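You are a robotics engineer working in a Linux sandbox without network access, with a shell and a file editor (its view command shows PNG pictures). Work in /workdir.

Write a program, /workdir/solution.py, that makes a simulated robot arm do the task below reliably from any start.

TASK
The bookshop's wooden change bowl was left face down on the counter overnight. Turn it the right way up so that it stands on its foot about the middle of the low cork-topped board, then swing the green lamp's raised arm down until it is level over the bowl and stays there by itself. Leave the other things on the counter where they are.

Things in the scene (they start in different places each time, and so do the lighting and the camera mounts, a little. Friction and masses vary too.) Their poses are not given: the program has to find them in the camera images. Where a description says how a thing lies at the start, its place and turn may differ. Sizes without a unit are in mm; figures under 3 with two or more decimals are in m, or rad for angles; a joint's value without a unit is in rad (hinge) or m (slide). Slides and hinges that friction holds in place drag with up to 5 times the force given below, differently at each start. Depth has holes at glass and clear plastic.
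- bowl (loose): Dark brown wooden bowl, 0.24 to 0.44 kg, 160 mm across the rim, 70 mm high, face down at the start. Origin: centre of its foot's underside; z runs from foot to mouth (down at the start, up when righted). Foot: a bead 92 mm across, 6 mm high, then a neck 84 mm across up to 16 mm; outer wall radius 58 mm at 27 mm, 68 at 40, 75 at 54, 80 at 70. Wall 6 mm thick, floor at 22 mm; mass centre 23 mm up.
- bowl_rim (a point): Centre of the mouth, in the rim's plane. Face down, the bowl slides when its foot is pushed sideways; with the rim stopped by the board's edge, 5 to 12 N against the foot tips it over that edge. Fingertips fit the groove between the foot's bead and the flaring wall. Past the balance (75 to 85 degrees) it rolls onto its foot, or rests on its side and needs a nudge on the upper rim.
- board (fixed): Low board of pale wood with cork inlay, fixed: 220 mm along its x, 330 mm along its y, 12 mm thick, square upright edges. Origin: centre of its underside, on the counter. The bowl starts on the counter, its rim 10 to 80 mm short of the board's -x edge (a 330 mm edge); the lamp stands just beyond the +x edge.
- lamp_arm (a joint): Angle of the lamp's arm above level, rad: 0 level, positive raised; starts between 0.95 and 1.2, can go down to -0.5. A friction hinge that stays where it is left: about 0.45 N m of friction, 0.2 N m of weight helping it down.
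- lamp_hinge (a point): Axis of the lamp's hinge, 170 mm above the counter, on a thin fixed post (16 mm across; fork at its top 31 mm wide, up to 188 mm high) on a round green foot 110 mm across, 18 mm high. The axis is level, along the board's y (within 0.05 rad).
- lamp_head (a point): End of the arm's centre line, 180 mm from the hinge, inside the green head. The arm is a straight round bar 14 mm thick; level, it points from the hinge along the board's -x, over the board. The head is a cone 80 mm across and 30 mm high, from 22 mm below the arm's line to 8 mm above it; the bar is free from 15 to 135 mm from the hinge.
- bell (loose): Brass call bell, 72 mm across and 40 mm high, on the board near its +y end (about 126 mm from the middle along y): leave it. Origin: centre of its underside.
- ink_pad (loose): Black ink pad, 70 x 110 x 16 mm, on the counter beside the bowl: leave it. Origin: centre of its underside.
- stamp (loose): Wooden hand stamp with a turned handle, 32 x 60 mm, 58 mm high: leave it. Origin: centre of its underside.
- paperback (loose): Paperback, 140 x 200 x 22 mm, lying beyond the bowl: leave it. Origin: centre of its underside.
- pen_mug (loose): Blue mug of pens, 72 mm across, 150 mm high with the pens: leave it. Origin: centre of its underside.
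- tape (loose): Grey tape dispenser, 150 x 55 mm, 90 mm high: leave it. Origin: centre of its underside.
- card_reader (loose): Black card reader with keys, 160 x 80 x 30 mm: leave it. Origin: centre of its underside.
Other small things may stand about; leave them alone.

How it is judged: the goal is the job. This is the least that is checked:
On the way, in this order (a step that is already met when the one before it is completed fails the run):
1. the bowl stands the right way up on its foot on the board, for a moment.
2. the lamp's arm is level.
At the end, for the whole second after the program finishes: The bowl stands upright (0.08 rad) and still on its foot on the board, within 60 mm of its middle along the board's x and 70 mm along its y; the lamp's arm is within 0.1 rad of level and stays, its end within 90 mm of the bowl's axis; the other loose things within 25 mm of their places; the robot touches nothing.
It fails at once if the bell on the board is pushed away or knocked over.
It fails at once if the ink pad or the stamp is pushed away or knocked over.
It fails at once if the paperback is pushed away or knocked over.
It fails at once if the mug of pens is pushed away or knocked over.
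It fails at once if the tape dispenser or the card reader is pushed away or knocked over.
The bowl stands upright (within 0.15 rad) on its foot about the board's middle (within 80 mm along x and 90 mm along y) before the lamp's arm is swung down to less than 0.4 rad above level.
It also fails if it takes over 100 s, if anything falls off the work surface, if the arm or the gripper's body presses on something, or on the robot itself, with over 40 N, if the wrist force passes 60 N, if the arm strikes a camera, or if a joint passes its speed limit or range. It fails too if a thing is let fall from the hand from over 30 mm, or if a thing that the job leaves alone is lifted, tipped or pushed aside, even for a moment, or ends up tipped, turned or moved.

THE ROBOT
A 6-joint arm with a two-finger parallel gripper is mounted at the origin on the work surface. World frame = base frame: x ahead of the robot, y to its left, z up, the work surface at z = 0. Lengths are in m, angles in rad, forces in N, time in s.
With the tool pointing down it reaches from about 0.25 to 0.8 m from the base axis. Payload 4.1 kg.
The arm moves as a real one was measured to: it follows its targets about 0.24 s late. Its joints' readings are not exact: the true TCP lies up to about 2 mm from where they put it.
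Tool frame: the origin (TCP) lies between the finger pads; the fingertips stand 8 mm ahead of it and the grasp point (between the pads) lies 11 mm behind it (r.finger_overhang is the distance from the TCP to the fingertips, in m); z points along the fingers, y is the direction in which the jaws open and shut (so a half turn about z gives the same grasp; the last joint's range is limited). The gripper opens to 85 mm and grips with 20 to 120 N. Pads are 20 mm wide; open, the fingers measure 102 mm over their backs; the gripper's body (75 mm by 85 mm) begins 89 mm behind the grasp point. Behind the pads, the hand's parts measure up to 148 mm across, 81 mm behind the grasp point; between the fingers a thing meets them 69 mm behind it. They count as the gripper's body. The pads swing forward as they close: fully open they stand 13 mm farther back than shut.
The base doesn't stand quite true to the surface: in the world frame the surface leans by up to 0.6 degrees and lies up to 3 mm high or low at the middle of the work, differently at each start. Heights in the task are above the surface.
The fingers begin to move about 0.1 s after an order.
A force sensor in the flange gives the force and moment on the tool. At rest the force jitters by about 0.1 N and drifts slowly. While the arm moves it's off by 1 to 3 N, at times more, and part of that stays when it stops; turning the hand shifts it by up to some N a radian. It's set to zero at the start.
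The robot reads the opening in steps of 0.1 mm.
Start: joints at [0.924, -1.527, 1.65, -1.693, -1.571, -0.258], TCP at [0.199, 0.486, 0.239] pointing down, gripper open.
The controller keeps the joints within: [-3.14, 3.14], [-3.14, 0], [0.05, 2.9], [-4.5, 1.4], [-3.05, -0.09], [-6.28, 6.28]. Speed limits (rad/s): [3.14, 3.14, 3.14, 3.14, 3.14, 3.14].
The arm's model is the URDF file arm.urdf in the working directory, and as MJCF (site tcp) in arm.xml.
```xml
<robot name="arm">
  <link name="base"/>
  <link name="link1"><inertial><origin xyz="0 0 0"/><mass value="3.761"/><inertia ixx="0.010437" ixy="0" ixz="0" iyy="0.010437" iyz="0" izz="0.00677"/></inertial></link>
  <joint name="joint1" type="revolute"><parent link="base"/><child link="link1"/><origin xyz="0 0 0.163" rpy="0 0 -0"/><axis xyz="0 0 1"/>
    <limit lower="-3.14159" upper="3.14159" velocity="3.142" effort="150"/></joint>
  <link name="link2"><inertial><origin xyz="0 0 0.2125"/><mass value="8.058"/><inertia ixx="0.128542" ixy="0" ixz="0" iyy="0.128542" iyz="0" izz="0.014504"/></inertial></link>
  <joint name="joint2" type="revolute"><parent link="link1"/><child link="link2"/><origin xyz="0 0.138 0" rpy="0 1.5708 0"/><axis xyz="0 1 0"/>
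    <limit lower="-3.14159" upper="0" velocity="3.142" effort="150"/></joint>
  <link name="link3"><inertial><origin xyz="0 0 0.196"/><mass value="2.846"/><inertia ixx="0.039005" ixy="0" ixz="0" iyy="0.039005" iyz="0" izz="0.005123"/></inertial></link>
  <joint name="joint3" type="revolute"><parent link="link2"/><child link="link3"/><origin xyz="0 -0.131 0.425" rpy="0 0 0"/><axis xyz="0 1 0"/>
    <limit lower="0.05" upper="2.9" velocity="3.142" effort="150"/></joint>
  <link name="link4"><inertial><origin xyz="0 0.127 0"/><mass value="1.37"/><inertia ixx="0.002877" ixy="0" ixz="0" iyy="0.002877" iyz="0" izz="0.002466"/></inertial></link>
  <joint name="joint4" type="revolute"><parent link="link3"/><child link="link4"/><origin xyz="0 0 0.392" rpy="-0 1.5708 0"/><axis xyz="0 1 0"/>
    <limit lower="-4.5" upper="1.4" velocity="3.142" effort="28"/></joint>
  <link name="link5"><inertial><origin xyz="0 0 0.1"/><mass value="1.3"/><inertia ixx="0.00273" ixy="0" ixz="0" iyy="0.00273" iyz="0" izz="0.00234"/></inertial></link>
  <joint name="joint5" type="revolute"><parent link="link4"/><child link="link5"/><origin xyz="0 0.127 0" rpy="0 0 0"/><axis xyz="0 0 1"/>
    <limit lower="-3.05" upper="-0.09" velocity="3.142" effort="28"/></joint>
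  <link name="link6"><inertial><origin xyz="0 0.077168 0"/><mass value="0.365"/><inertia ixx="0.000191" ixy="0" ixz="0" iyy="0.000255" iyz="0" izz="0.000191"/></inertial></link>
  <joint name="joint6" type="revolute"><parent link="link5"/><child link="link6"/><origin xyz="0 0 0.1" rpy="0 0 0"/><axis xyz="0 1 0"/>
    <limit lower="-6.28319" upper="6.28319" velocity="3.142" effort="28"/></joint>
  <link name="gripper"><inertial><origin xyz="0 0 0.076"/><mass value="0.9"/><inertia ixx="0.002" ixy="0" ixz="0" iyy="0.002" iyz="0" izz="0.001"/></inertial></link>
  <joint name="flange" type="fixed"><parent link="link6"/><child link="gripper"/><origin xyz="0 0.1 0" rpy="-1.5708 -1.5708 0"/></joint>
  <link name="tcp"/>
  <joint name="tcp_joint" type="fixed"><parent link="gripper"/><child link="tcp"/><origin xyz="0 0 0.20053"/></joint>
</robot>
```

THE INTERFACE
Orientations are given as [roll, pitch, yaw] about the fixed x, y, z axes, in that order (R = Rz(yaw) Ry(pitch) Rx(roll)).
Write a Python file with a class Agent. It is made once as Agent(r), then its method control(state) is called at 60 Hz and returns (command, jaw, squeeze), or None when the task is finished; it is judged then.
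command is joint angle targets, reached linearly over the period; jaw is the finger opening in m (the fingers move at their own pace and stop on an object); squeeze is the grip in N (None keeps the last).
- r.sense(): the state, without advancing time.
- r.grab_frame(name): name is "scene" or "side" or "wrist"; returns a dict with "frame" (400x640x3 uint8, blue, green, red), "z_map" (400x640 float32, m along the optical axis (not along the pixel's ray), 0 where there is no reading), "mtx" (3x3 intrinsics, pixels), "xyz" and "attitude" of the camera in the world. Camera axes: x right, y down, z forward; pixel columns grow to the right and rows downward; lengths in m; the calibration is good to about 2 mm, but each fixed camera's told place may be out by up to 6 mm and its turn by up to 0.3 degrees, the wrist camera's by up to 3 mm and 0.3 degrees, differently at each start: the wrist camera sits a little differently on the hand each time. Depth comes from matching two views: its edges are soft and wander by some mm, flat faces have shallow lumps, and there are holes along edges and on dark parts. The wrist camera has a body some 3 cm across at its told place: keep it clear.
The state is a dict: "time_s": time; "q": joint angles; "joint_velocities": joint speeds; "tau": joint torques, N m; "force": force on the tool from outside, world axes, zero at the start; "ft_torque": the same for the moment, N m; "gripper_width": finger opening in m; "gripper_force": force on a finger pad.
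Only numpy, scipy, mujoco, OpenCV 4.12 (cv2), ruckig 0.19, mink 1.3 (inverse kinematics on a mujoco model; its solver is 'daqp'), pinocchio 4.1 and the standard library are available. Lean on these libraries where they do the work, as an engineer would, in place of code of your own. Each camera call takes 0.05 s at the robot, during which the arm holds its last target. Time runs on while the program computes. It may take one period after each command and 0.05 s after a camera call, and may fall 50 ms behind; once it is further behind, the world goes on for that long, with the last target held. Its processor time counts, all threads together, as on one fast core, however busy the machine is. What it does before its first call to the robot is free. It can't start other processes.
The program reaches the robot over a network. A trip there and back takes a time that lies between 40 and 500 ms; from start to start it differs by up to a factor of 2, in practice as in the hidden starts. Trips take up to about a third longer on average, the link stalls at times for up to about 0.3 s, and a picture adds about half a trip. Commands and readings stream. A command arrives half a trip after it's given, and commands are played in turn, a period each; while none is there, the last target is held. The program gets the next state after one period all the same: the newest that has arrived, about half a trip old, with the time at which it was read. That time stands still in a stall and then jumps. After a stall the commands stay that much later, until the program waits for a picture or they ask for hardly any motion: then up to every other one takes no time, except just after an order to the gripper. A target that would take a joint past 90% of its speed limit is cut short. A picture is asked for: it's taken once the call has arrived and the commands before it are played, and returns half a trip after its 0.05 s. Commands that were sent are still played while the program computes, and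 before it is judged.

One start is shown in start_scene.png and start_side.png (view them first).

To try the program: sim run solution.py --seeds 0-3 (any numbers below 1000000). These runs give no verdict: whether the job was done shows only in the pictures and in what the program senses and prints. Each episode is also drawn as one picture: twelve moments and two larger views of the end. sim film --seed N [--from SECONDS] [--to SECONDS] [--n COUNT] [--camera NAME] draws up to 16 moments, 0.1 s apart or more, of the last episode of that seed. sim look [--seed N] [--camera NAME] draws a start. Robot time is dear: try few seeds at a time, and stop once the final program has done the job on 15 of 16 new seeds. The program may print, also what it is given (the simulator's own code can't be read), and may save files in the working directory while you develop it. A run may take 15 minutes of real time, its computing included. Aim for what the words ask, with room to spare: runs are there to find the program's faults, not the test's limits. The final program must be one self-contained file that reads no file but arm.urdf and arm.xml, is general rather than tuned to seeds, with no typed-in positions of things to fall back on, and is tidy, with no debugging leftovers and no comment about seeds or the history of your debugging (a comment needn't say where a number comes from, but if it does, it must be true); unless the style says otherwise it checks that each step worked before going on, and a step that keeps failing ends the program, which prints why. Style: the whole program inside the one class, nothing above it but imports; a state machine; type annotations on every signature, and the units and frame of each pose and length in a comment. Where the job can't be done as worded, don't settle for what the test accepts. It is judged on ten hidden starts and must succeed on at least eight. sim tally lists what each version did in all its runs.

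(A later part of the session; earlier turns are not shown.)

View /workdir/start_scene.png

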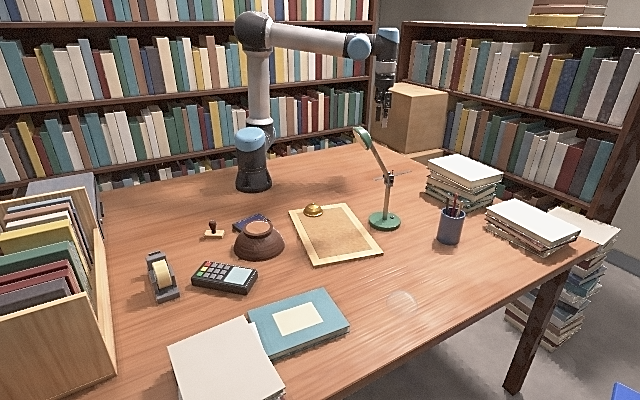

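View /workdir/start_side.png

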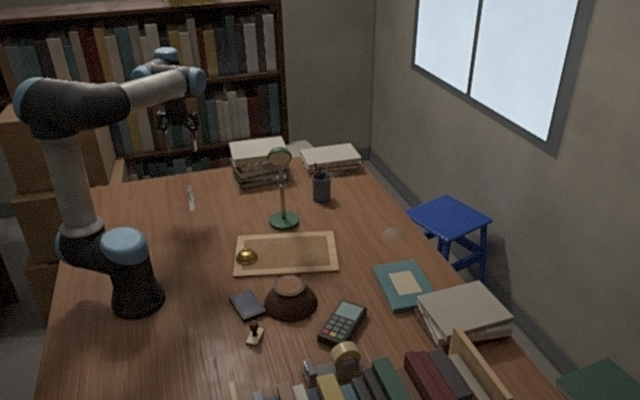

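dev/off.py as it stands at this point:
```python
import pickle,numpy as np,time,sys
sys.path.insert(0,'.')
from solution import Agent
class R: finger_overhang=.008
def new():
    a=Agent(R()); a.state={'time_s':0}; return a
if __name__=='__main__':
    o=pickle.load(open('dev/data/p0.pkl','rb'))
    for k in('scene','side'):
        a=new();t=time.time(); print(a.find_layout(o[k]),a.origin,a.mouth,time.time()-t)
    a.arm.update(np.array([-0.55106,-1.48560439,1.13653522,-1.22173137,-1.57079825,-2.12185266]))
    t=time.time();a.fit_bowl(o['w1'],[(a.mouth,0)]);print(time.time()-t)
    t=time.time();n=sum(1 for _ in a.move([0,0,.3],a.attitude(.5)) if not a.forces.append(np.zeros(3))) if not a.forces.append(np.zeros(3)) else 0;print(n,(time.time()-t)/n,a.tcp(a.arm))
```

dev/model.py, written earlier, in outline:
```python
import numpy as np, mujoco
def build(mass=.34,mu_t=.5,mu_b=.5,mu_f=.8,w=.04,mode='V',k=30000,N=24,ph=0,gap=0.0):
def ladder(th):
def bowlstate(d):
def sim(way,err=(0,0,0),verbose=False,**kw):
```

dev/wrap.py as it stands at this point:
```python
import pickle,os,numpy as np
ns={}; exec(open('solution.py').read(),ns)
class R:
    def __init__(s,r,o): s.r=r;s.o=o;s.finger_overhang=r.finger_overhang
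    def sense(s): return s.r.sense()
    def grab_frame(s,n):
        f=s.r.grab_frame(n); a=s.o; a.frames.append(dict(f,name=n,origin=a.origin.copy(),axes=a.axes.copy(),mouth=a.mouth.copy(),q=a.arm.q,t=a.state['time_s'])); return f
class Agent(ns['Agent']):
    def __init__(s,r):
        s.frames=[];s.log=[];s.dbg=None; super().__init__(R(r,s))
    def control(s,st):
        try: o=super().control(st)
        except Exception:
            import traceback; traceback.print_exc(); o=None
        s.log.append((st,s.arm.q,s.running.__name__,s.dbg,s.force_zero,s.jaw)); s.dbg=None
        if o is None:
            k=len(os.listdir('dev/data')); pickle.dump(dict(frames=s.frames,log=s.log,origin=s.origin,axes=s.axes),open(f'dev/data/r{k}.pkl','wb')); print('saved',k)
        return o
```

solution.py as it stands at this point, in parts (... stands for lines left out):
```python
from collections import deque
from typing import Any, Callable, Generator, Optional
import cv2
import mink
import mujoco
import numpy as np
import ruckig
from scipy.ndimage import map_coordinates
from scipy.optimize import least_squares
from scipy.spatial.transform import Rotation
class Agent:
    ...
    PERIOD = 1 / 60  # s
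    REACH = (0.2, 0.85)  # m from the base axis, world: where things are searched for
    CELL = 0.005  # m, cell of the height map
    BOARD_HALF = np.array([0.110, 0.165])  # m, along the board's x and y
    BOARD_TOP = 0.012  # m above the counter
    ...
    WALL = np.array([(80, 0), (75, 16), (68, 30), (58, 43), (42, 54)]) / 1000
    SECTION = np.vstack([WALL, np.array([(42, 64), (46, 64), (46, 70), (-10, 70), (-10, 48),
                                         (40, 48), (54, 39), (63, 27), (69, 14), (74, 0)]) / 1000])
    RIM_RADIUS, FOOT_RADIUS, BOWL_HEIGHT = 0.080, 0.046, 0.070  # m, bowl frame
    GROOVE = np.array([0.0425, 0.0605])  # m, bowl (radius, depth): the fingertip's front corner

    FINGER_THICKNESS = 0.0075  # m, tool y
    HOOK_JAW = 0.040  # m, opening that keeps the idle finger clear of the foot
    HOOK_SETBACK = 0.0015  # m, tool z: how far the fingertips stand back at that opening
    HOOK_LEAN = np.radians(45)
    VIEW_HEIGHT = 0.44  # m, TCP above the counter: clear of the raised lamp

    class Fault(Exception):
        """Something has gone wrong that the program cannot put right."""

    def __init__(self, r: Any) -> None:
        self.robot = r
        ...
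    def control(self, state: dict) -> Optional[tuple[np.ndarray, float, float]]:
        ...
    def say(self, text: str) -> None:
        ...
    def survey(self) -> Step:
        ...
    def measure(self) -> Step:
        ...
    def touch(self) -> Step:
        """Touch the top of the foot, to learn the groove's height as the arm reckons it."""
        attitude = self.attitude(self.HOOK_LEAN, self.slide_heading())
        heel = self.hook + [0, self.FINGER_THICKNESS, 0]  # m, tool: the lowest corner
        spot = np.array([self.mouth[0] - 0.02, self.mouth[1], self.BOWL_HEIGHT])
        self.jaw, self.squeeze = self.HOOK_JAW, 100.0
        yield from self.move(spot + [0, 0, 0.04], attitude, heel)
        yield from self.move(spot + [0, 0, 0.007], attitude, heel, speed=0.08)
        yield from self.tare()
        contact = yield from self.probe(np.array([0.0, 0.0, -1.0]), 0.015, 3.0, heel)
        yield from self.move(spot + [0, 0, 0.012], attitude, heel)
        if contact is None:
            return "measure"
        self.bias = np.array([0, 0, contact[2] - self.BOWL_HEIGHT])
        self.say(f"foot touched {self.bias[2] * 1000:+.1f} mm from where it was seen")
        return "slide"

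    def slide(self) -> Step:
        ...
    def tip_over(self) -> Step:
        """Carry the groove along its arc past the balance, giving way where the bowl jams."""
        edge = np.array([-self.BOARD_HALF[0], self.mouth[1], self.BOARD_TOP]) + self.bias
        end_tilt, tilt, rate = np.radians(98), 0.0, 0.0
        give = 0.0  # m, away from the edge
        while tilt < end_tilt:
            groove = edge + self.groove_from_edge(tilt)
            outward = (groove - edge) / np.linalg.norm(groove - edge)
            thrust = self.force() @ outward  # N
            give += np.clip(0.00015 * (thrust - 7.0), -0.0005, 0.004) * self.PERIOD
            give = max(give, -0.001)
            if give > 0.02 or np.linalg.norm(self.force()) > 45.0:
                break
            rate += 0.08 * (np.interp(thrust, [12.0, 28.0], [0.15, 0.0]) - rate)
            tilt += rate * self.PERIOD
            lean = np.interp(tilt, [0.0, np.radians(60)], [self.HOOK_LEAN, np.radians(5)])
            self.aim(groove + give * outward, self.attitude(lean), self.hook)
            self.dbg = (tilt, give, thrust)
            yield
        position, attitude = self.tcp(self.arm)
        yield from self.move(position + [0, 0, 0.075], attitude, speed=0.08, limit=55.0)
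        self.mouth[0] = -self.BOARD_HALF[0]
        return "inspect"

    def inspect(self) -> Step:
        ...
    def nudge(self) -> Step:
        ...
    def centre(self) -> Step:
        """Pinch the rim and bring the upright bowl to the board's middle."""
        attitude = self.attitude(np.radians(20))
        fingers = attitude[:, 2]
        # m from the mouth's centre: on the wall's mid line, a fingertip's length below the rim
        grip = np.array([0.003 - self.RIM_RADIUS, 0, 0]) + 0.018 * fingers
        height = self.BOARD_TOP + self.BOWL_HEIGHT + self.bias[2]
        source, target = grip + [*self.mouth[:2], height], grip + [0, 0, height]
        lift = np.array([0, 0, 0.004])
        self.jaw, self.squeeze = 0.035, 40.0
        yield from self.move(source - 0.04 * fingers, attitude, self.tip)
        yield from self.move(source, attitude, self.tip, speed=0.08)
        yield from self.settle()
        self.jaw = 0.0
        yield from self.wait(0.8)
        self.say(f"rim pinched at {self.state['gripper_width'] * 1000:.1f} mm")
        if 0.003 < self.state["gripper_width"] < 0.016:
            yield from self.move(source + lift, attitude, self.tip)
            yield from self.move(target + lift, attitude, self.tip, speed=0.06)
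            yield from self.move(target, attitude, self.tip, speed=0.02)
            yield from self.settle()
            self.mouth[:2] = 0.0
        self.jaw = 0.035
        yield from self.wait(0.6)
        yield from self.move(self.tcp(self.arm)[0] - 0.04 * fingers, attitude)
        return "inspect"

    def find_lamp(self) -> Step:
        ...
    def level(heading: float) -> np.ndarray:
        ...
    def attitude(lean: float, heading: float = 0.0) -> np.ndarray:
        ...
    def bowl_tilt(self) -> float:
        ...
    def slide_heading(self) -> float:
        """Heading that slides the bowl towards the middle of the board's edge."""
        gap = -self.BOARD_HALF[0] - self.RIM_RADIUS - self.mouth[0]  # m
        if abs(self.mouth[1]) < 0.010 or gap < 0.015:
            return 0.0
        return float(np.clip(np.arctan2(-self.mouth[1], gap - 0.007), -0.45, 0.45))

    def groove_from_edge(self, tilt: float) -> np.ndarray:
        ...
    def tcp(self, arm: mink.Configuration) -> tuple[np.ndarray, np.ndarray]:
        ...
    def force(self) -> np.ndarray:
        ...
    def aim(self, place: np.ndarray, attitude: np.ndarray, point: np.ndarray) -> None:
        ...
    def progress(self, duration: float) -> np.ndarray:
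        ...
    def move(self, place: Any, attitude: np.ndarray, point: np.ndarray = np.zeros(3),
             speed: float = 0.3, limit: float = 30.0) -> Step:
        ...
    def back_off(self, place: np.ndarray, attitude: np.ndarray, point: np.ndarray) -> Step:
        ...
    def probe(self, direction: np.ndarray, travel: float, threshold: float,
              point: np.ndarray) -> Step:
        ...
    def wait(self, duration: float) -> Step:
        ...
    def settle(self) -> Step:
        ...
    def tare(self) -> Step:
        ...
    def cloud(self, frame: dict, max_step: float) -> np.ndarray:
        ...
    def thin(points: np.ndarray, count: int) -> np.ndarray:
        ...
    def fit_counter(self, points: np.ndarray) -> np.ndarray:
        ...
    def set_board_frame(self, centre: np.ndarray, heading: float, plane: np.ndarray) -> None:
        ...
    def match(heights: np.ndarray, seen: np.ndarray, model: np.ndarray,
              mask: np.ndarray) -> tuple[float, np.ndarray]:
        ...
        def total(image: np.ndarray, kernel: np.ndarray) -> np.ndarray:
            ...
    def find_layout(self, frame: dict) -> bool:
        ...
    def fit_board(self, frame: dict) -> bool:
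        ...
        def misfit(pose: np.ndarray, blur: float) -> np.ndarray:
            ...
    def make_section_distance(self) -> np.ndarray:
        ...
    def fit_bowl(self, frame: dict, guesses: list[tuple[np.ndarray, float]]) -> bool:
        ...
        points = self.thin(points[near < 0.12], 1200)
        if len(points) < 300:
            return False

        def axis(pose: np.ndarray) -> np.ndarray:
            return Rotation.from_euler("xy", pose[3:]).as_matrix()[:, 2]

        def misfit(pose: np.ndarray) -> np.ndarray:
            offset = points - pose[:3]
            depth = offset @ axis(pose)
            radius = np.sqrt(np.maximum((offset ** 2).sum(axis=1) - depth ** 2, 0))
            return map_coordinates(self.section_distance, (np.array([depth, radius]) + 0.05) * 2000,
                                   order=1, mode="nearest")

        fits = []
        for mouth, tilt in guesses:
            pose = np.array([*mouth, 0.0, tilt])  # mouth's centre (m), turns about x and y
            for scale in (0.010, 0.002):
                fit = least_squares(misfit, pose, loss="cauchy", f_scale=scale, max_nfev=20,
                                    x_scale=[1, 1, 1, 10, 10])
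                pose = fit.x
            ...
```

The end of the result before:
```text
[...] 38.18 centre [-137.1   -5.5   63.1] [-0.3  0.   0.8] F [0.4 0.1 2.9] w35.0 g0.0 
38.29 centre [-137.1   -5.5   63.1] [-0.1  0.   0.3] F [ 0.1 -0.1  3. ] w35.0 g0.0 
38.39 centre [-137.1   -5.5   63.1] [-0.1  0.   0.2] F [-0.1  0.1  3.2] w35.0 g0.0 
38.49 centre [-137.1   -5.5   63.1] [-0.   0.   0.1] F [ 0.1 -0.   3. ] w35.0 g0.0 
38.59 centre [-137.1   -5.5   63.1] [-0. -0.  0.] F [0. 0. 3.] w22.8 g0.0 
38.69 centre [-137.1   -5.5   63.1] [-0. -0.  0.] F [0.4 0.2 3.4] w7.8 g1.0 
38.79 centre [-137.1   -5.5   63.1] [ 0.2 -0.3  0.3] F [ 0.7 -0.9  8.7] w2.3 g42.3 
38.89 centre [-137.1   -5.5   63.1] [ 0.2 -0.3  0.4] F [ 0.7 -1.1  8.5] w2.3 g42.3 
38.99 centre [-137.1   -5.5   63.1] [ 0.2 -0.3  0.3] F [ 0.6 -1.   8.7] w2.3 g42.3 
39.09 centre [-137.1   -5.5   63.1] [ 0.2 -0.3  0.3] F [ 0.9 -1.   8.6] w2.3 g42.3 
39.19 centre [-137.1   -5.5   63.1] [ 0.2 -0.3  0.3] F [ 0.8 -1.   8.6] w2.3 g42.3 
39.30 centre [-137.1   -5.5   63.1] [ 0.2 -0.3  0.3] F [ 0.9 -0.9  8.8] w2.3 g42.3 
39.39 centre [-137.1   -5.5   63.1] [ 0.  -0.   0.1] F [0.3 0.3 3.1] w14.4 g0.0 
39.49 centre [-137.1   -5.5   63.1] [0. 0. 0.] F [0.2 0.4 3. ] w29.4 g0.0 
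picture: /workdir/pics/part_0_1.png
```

```bash
cd /workdir; sim film --seed 1 --from 24.9 --to 27.2 --n 12 --camera wrist; python3 - <<'E'
import sys; sys.path.insert(0,'dev')
from off import *
import cv2
o=pickle.load(open('dev/data/r1.pkl','rb'));a=new();a.origin,a.axes=o['origin'],o['axes']
ims=[]
for f in o['frames'][2:4]:
    P=a.cloud(f,.012);P=P[abs(P[:,1])<.012]*1e3
    im=np.full((600,1300,3),255,np.uint8)
    for g in range(-250,150,10): cv2.line(im,(800+g*3,0),(800+g*3,599),(255,220,200) if g!=-110 else (0,0,255));cv2.line(im,(0,560-g*3),(1299,560-g*3),(255,220,200))
    for p in P: cv2.circle(im,(int(800+p[0]*3),int(560-p[2]*3)),1,(0,0,0))
    m,th=((-155,82),np.radians(109.3)) if not ims else ((-47,83),np.pi)
    c,s=np.cos(th),np.sin(th)
    for sg in(1,-1):
        Q=(a.SECTION*1e3*[sg,1])@np.array([[c,s],[-s,c]]).T+m
        cv2.polylines(im,[np.int32(Q*[3,-3]+[800,560])],True,(0,160,0))
    ims.append(np.hstack([im,np.vstack([f['frame'],np.zeros((200,640,3),np.uint8)])]))
cv2.imwrite('dev/a.png',np.vstack(ims))
E
```

View /workdir/dev/a.png

```text
picture: /workdir/pics/part_1_1.png
```

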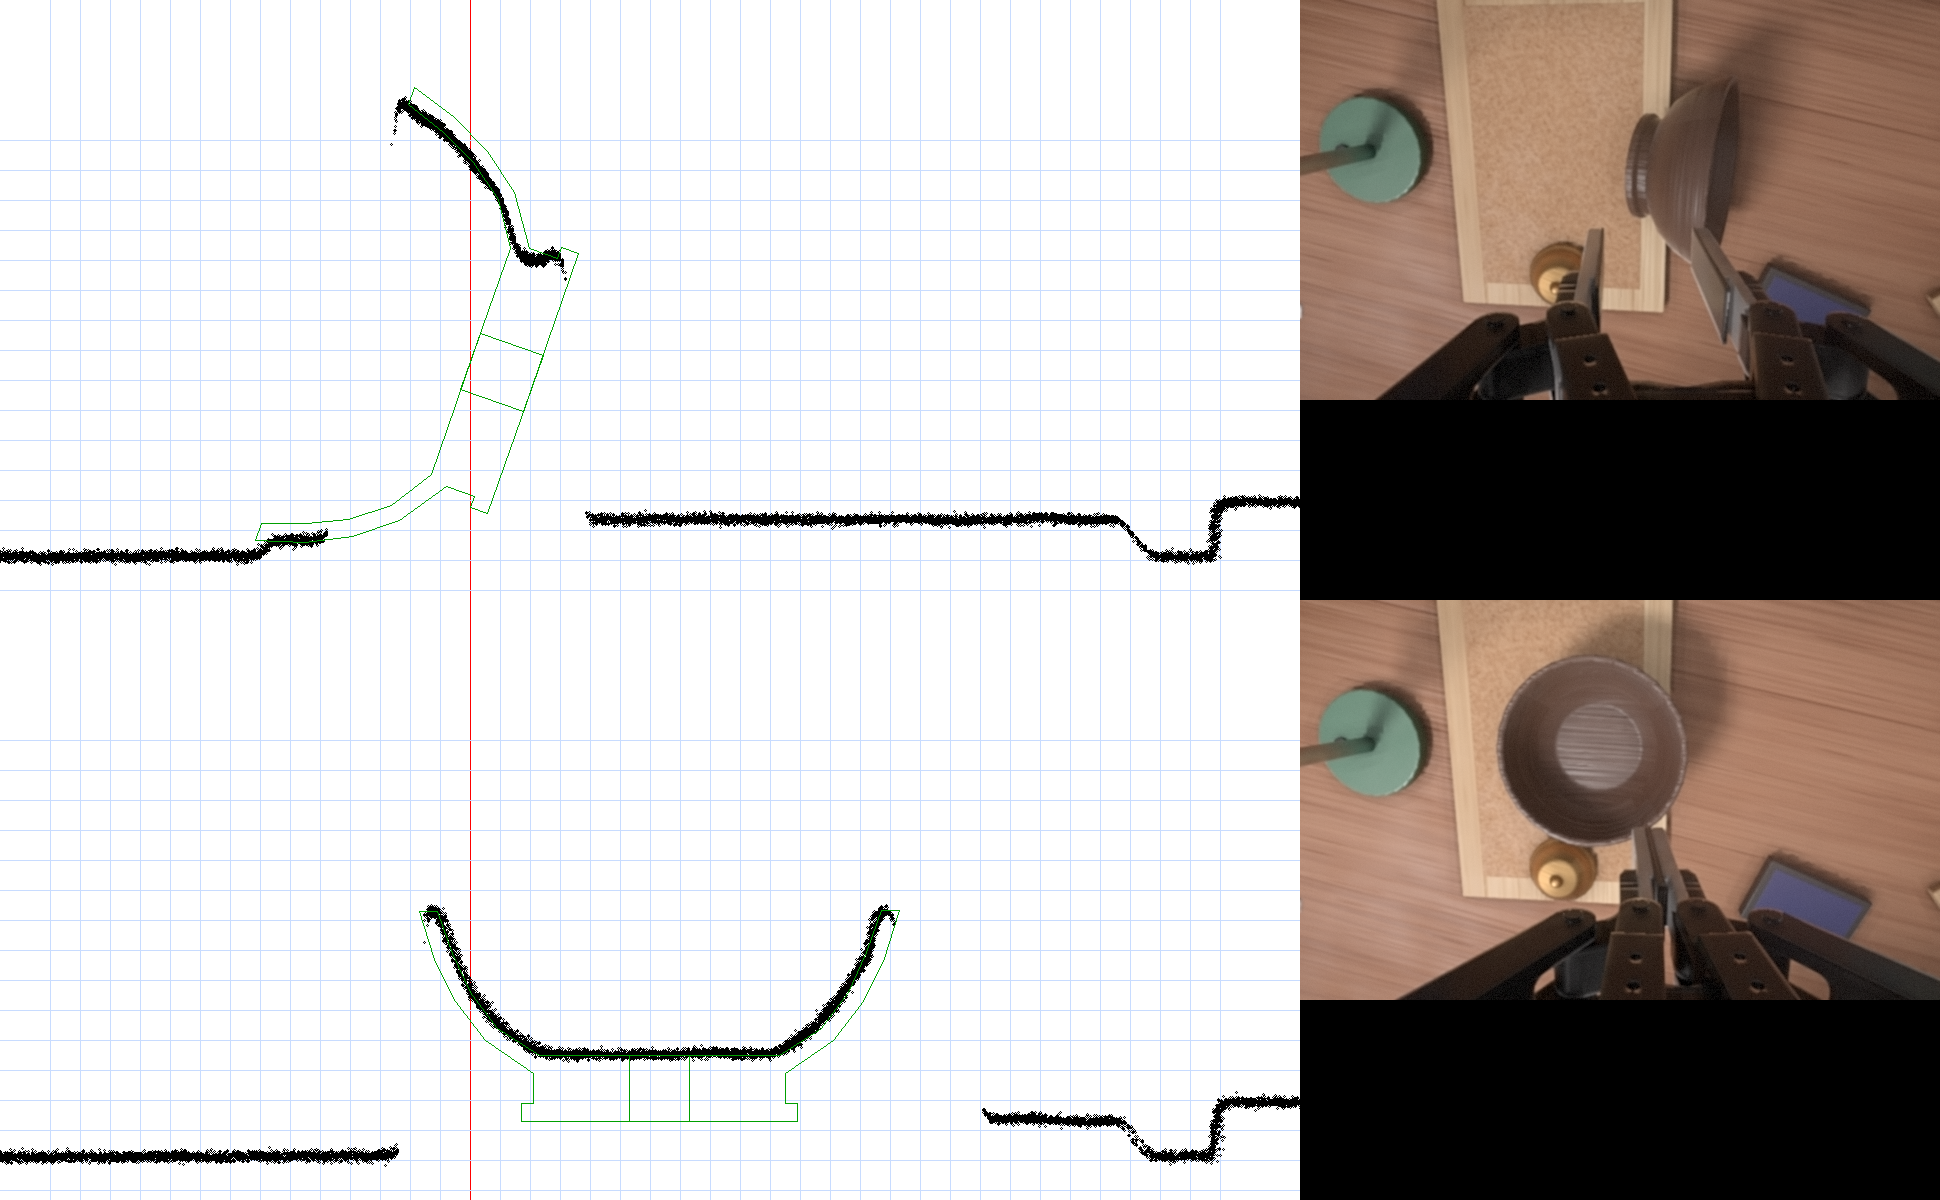

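View /workdir/pics/part_1_1.png

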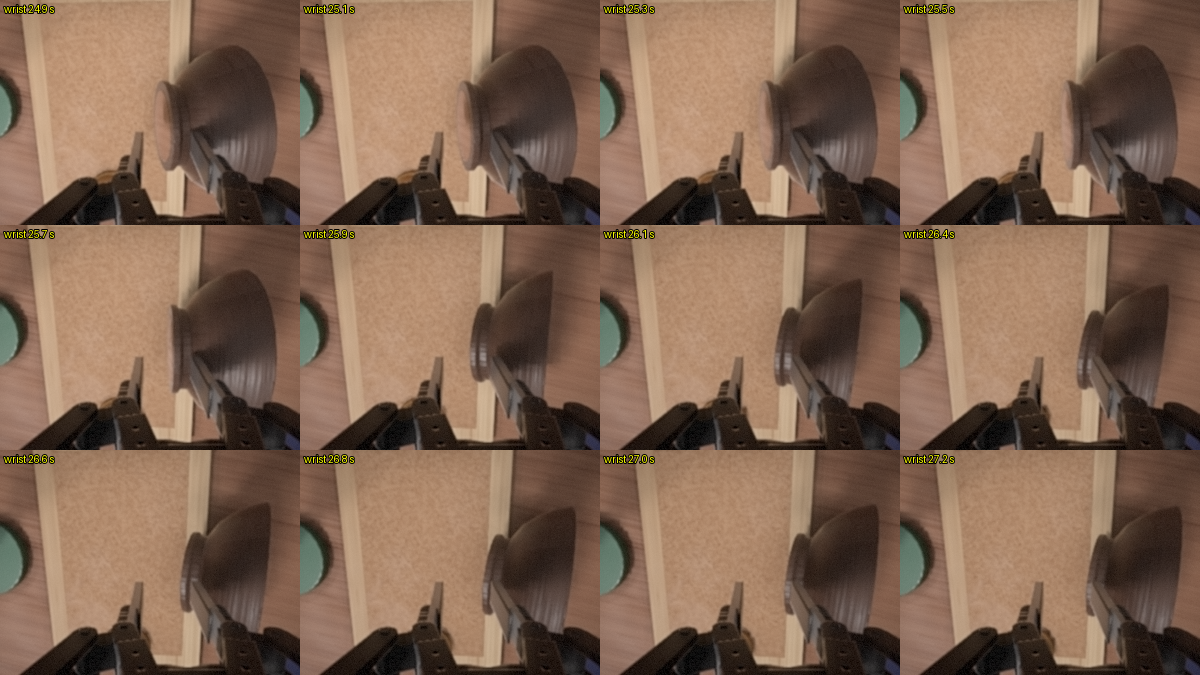

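```bash
cd /workdir; cat > dev/t3.py <<'E'
import sys; sys.path.insert(0,'dev')
from model import *
from multiprocessing import Pool
from scipy.signal import lfilter
np.set_printoptions(suppress=True,linewidth=220)
def path(thend,give,rate2,exit_,v,th2=55):
    dt=1/60;th=0;P=[]
    while th<thend:
        o,R=ladder(np.radians(th));p=o+R@[-.0425,.0605];e=p-[0,.012];e/=np.linalg.norm(e)
        P.append([*(p+e*np.interp(th,[0,40,70],[.0005,0,give])),np.radians(np.interp(th,[0,60],[45,5]))]); th+=dt*np.interp(th,[th2,th2+10],[15,rate2])
    P=[[P[0][0]-.005,*P[0][1:]]]*20+P
    for ex in exit_:
        ex=np.array([*ex,0])*1e-3;n=int(np.linalg.norm(ex)/v*60);b=np.array(P[-1])
        P+=[b+ex*(i+1)/n for i in range(n)]
    P=np.array(P+[P[-1]]*130);a=np.exp(-dt/.11)
    for _ in range(2): P=lfilter([1-a],[1,-a],P-P[0],axis=0)+P[0]
    return [(dt,*p) for p in P]
def job(a):
    cfg,i=a; g=np.random.default_rng(i)
    kw=dict(mass=g.uniform(.24,.44),mu_t=g.uniform(.25,.6),mu_b=g.uniform(.25,.7),mu_f=g.uniform(.6,1.1),ph=g.uniform(0,1),mode='T',k=8000)
    err=g.uniform(-1,1,3)*[.001,.005,.001]
    a,p,f,mx=sim(path(*cfg),err,**kw); return a,p[0]*1e3,p[1]*1e3,f
if __name__=='__main__':
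    with Pool(4) as P:
      for cfg in [(98,-.001,8.6,[(0,75)],.08),(98,.002,8.6,[(0,75)],.08),(80,-.001,8.6,[(0,60)],.08),(98,0,35,[(0,75)],.08),(98,0,70,[(20,75)],.15),(70,0,15,[(50,0),(0,60)],.06),(70,0,15,[(50,0),(0,60)],.15),(65,0,15,[(60,10),(0,60)],.1),(60,0,15,[(70,5),(0,60)],.03),(70,0,15,[(60,-10),(0,60)],.15)]:
        r=np.array(P.map(job,[(cfg,i) for i in range(20)])); print(cfg); print(r.T.round().astype(int))
E
time python3 dev/t3.py
```

```text
(98, -0.001, 8.6, [(0, 75)], 0.08)
[[107 107 107 107 107 107 107 107 107 107 107 107 107 107 107 107 107 107 107 107]
 [ 34  37  31  28  31  36  31  37  38  30  32  33  36  37  31  36  31  28  35  38]
 [-26  -6  -6   7  26 -24   0  -6  -2   5  38   1  11   1  -1  -3  -2   2   3  -5]
 [ 18  31  17  23  27  35  19  19  27  18  26  13  26  28  28  28  31  19  24  18]]
(98, 0.002, 8.6, [(0, 75)], 0.08)
[[107 107 107 107 107 107 107 107 107 107 107 107 107 107 107 107 107 107 107 107]
 [ 32  35  32  31  34  36  32  38  37  32  30  34  37  37  34  36  34  30  37  35]
 [ -6   4  -3  -2  -3 -11   5  -8  -4  11   9   1  -3  -3  -1  -6  -2  10   3  -6]
 [  9  18  14  21  16  21  23  14  20  17  16  10  21  22  24  20  26  15  21  14]]
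(80, -0.001, 8.6, [(0, 60)], 0.08)
[[107 107 107 107 107 107 107 107 107 107 107 107 107 107 107 107 107 107 107 107]
 [ 36  35  34  37  35  38  36  37  38  37  38  37  35  37  36  37  36  36  37  37]
 [ -6  -6  29   2  45   5   1  -7  -2  28   4  25   0  -8  -1  14  -2   0   3   0]
 [  9  15  13  17  17  20  13   9  15  16  12   8  13  19  25  12  21  14  13   7]]
(98, 0, 35, [(0, 75)], 0.08)
[[107 107 107 107 107 107 107 107 107 107 107 107 107 107 107 107 107 107 107 107]
 [ 32  38  32  29  35  37  35  38  36  32  31  35  36  37  33  38  33  30  36  35]
 [ -2 -10   3  -1   2  -4  24  -7  -3   9  17   1 -12  13  -1  -1  -2   1   4  -2]
 [ 16  31  20  32  36  47  33  29  50  25  26  15  25  32  32  33  32  29  20  18]]
(98, 0, 70, [(20, 75)], 0.15)
[[107 107 107 107 175 107 107 107 107 107 107 107 107 107 107 107 107 107 107 107]
 [ 37  38  36  36  75  37  36  36  35  36  37  36  35  35  37  36  36  34  36  35]
 [-16 -11  30  14 -11  23   6  -5 -12   7   6  -1 -11  15  -1  -2  -2  10   4  -4]
 [ 25  37  45  37  40  57  45  24  41  28  33  38  38  41  28  40  28  41  33  27]]
(70, 0, 15, [(50, 0), (0, 60)], 0.06)
[[107 107 107 107 107 107 107 107 107 107 107 107 107 107 107 107 107 107 107 107]
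 [ 32  35  34  36  38  37  37  38  37  36  37  38  37  36  38  37  37  36  37  36]
 [ -1   4  14  -2   0 -13  30  -9  -3 -33  11   0  -4  27  -1  19  -2   2   7   4]
 [  4   6   6   5   5  10   5   5   5   7   6   5   6   8  12   7   8   6   4   3]]
(70, 0, 15, [(50, 0), (0, 60)], 0.15)
[[107 107 161 107 143 107 107 107 107 107 107 180 107 171 107 107 107 107 107 107]
 [ 35  36  71  35  58  33  36  38  38  38  38  72  38  73  36  37  37  35  37  37]
 [  2   4 -15  -5  10  65 -25  -9 -22  -4   0   0 -21   6  -1  10  -2   1   3  14]
 [  4   6   6   5   5  10   5   4   5   7   6   5   6   8   6   7   6   6   4   4]]
(65, 0, 15, [(60, 10), (0, 60)], 0.1)
[[107 107 107 107 107 107 107 107 107 107 107 107 107 107 107 107 107 107 107 107]
 [ 34  34  36  37  35  35  34  38  38  37  37  38  35  33  37  35  35  35  38  38]
 [  2  -1   9   6   5   1   0  -7 -23   5   7   1  -3  34  -1   1  -2  -7   3  14]
 [  4  13   6   5   5   9   5   4   5   5   6   5   5   6   6   4   4   6   4   4]]
(60, 0, 15, [(70, 5), (0, 60)], 0.03)
[[107 107 107 107 107 107 107 107 107 107 107 107 107 107 107 107 107 107 107 107]
 [ 35  36  34  37  37  37  34  37  36  36  37  38  37  36  36  34  37  37  38  36]
 [ -3  -8 -14   3 -10  -3  35  -8  -3   4   5   0 -12   2  -1  23  -2   7   5  -1]
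 [  4   6   6   5   5   9   5   4   5   5   6   5   6   6   6   5   4   6   4   3]]
(70, 0, 15, [(60, -10), (0, 60)], 0.15)
[[107 107 107 107 107 180 107 180 107 107 107 107 107 169 107 107 107 107 180 107]
 [ 35  36  33  35  38  69  33  69  36  34  36  36  36  73  38  36  38  36  71  37]
 [ -3 -40  52   1  -2   8  71  -8  38 -16 -15   0  -2   5  -1  23  -2  -1   3 -31]
 [  7  12  14  15   9  18  20  11  12   9   6   5   8  14  18   7  16   9  10   6]]

real	0m10.557s
user	0m34.088s
sys	0m0.195s
```

```bash
cd /workdir; python3 - <<'E'
s=open('solution.py').read()
def rep(a,b):
    global s
    assert s.count(a)==1,a
    s=s.replace(a,b)
rep("spot + [0, 0, 0.007], attitude","spot + [0, 0, 0.010], attitude")
rep("-1.0]), 0.015, 3.0","-1.0]), 0.019, 3.0")
rep("spot + [0, 0, 0.012]","spot + [0, 0, 0.015]")
rep("np.radians(98), 0.0","np.radians(72), 0.0")
rep("""        yield from self.move(position + [0, 0, 0.075], attitude, speed=0.08, limit=55.0)
""","""        yield from self.move(position + [0.05, 0, 0], attitude, speed=0.06)
        yield from self.move(position + [0.05, 0, 0.06], attitude, speed=0.1)
""")
rep('if 0.003 < self.state["gripper_width"] < 0.016:','if self.state["gripper_width"] > 0.0008 and self.state["gripper_force"] > 10.0:')
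rep("""        def misfit(pose: np.ndarray) -> np.ndarray:
            offset = points - pose[:3]
""","""        rays = points - (frame["xyz"] - self.origin) @ self.axes
        rays /= np.linalg.norm(rays, axis=1, keepdims=True)

        def misfit(pose: np.ndarray, sunk: float) -> np.ndarray:
            offset = points + sunk * rays - pose[:3]
""")
rep("""            return map_coordinates(self.section_distance, (np.array([depth, radius]) + 0.05) * 2000,
                                   order=1, mode="nearest")
""","""            cells = (np.array([depth, radius]) + 0.05) * 2000
            return sunk + map_coordinates(self.section_distance, cells, order=1, mode="nearest")
""")
rep("""            for scale in (0.010, 0.002):
                fit = least_squares(misfit, pose, loss="cauchy", f_scale=scale, max_nfev=20,
                                    x_scale=[1, 1, 1, 10, 10])
""","""            # Points sunk to mid-wall come first, so that the wall's two faces are not mistaken.
            for sunk, scale in ((0.004, 0.010), (0.003, 0.003), (0.0, 0.002)):
                fit = least_squares(misfit, pose, args=(sunk,), loss="cauchy", f_scale=scale,
                                    x_scale=[1, 1, 1, 10, 10], max_nfev=15)
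""")
rep("""        if abs(self.mouth[1]) < 0.010 or gap < 0.015:
            return 0.0
        return float(np.clip(np.arctan2(-self.mouth[1], gap - 0.007), -0.45, 0.45))""","""        aside = np.clip(self.mouth[1], *self.LANE) - self.mouth[1]  # m
        if abs(aside) < 0.004 or gap < 0.012:
            return 0.0
        return float(np.clip(np.arctan2(aside, gap - 0.007), -0.45, 0.45))""")
rep("towards the middle of the board's edge","towards the lane where it is to be tipped")
rep("    VIEW_HEIGHT =","    LANE = (-0.030, -0.010)  # m, board y: where to tip the bowl, well clear of the bell\n    VIEW_HEIGHT =")
open('solution.py','w').write(s)
E
cat > dev/refit.py <<'E'
import sys; sys.path.insert(0,'dev')
from off import *
for r in sys.argv[1:]:
  o=pickle.load(open(f'dev/data/r{r}.pkl','rb'));a=new();a.origin,a.axes=o['origin'],o['axes']
  for f in o['frames'][2:4]:
    a.arm.update(f['q']);t=time.time()
    a.fit_bowl(f,[(np.array([-.19,0,0]),0),(np.array([-.135,0,.078]),1.87),(np.array([-.02,0,.082]),np.pi)]);print(time.time()-t)
E
python3 dev/refit.py 1; sim run dev/wrap.py --seeds 2-3
```

```text
  0.0 s  bowl: mouth at [-157.    2.   77.] mm, axis [ 0.96 -0.05 -0.28], 95% of the points fit
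0.1365664005279541
  0.0 s  bowl: mouth at [-47.  -5.  83.] mm, axis [ 0.  0. -1.], 97% of the points fit
0.12485146522521973
seed 2: ran (51.72 s, 0.57 s of it while the program computed)
  peaks (forces smoothed over 0.04 s; joint_speed as a share of its limit): {'wrist_N': 16.3, 'joint_speed': 0.4}
  printed:
      0.0 s  rough 0.0049 0.0034 0.240 [0.44  0.113] 1.57
      1.5 s  measure
      3.7 s  board [-0.0051  0.0084  0.0167  0.0013] 0.0009 [-0.0075  0.0017 -0.0015]
      3.7 s  bowl: mouth at [-239.   19.    0.] mm, axis [0.   0.01 1.  ], 98% of the points fit
      3.7 s  touch
     10.3 s  foot touched +0.3 mm from where it was seen
     10.3 s  slide
     19.4 s  edge touched +3.1 mm from where it was seen
     19.4 s  tip
     30.1 s  inspect
     31.6 s  bowl: mouth at [-155.    4.   75.] mm, axis [ 0.96 -0.05 -0.28], 99% of the points fit
     31.6 s  nudge
     35.8 s  inspect
     37.8 s  bowl: mouth at [-26. -15.  82.] mm, axis [ 0.  0. -1.], 99% of the points fit
     37.8 s  centre
     41.2 s  rim pinched at 3.9 mm
     44.8 s  inspect
     46.8 s  bowl: mouth at [-3.  6. 82.] mm, axis [ 0.01  0.   -1.  ], 100% of the points fit
     46.8 s  find_lamp
     50.1 s  done
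    saved 3
seed 3: ran (47.88 s, 0.57 s of it while the program computed)
  peaks (forces smoothed over 0.04 s; joint_speed as a share of its limit): {'wrist_N': 14.36, 'joint_speed': 0.36}
  printed:
      0.0 s  rough 0.0049 0.0033 0.216 [0.52  0.139] 1.66
      1.4 s  measure
      3.6 s  board [-0.      0.0021 -0.0421  0.0012] 0.0009 [0.0042 0.0032 0.0054]
      3.6 s  bowl: mouth at [-219.  -20.    0.] mm, axis [-0.01 -0.01  1.  ], 97% of the points fit
      3.6 s  touch
     10.4 s  foot touched -0.8 mm from where it was seen
     10.4 s  slide
     16.2 s  edge touched +1.9 mm from where it was seen
     16.2 s  tip
     26.9 s  inspect
     28.2 s  bowl: mouth at [-146.  -15.   75.] mm, axis [ 0.96 -0.01 -0.28], 100% of the points fit
     28.2 s  nudge
     32.4 s  inspect
     34.2 s  bowl: mouth at [-37. -19.  82.] mm, axis [ 0. -0. -1.], 99% of the points fit
     34.2 s  centre
     37.5 s  rim pinched at 2.3 mm
     41.0 s  inspect
     42.9 s  bowl: mouth at [-3.  1. 82.] mm, axis [ 0.  0. -1.], 97% of the points fit
     42.9 s  find_lamp
     46.3 s  done
    saved 2
seed 2 drawn, picture: /workdir/pics/film_4_2.png
seed 3 drawn, picture: /workdir/pics/film_4_3.png
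2 run
```

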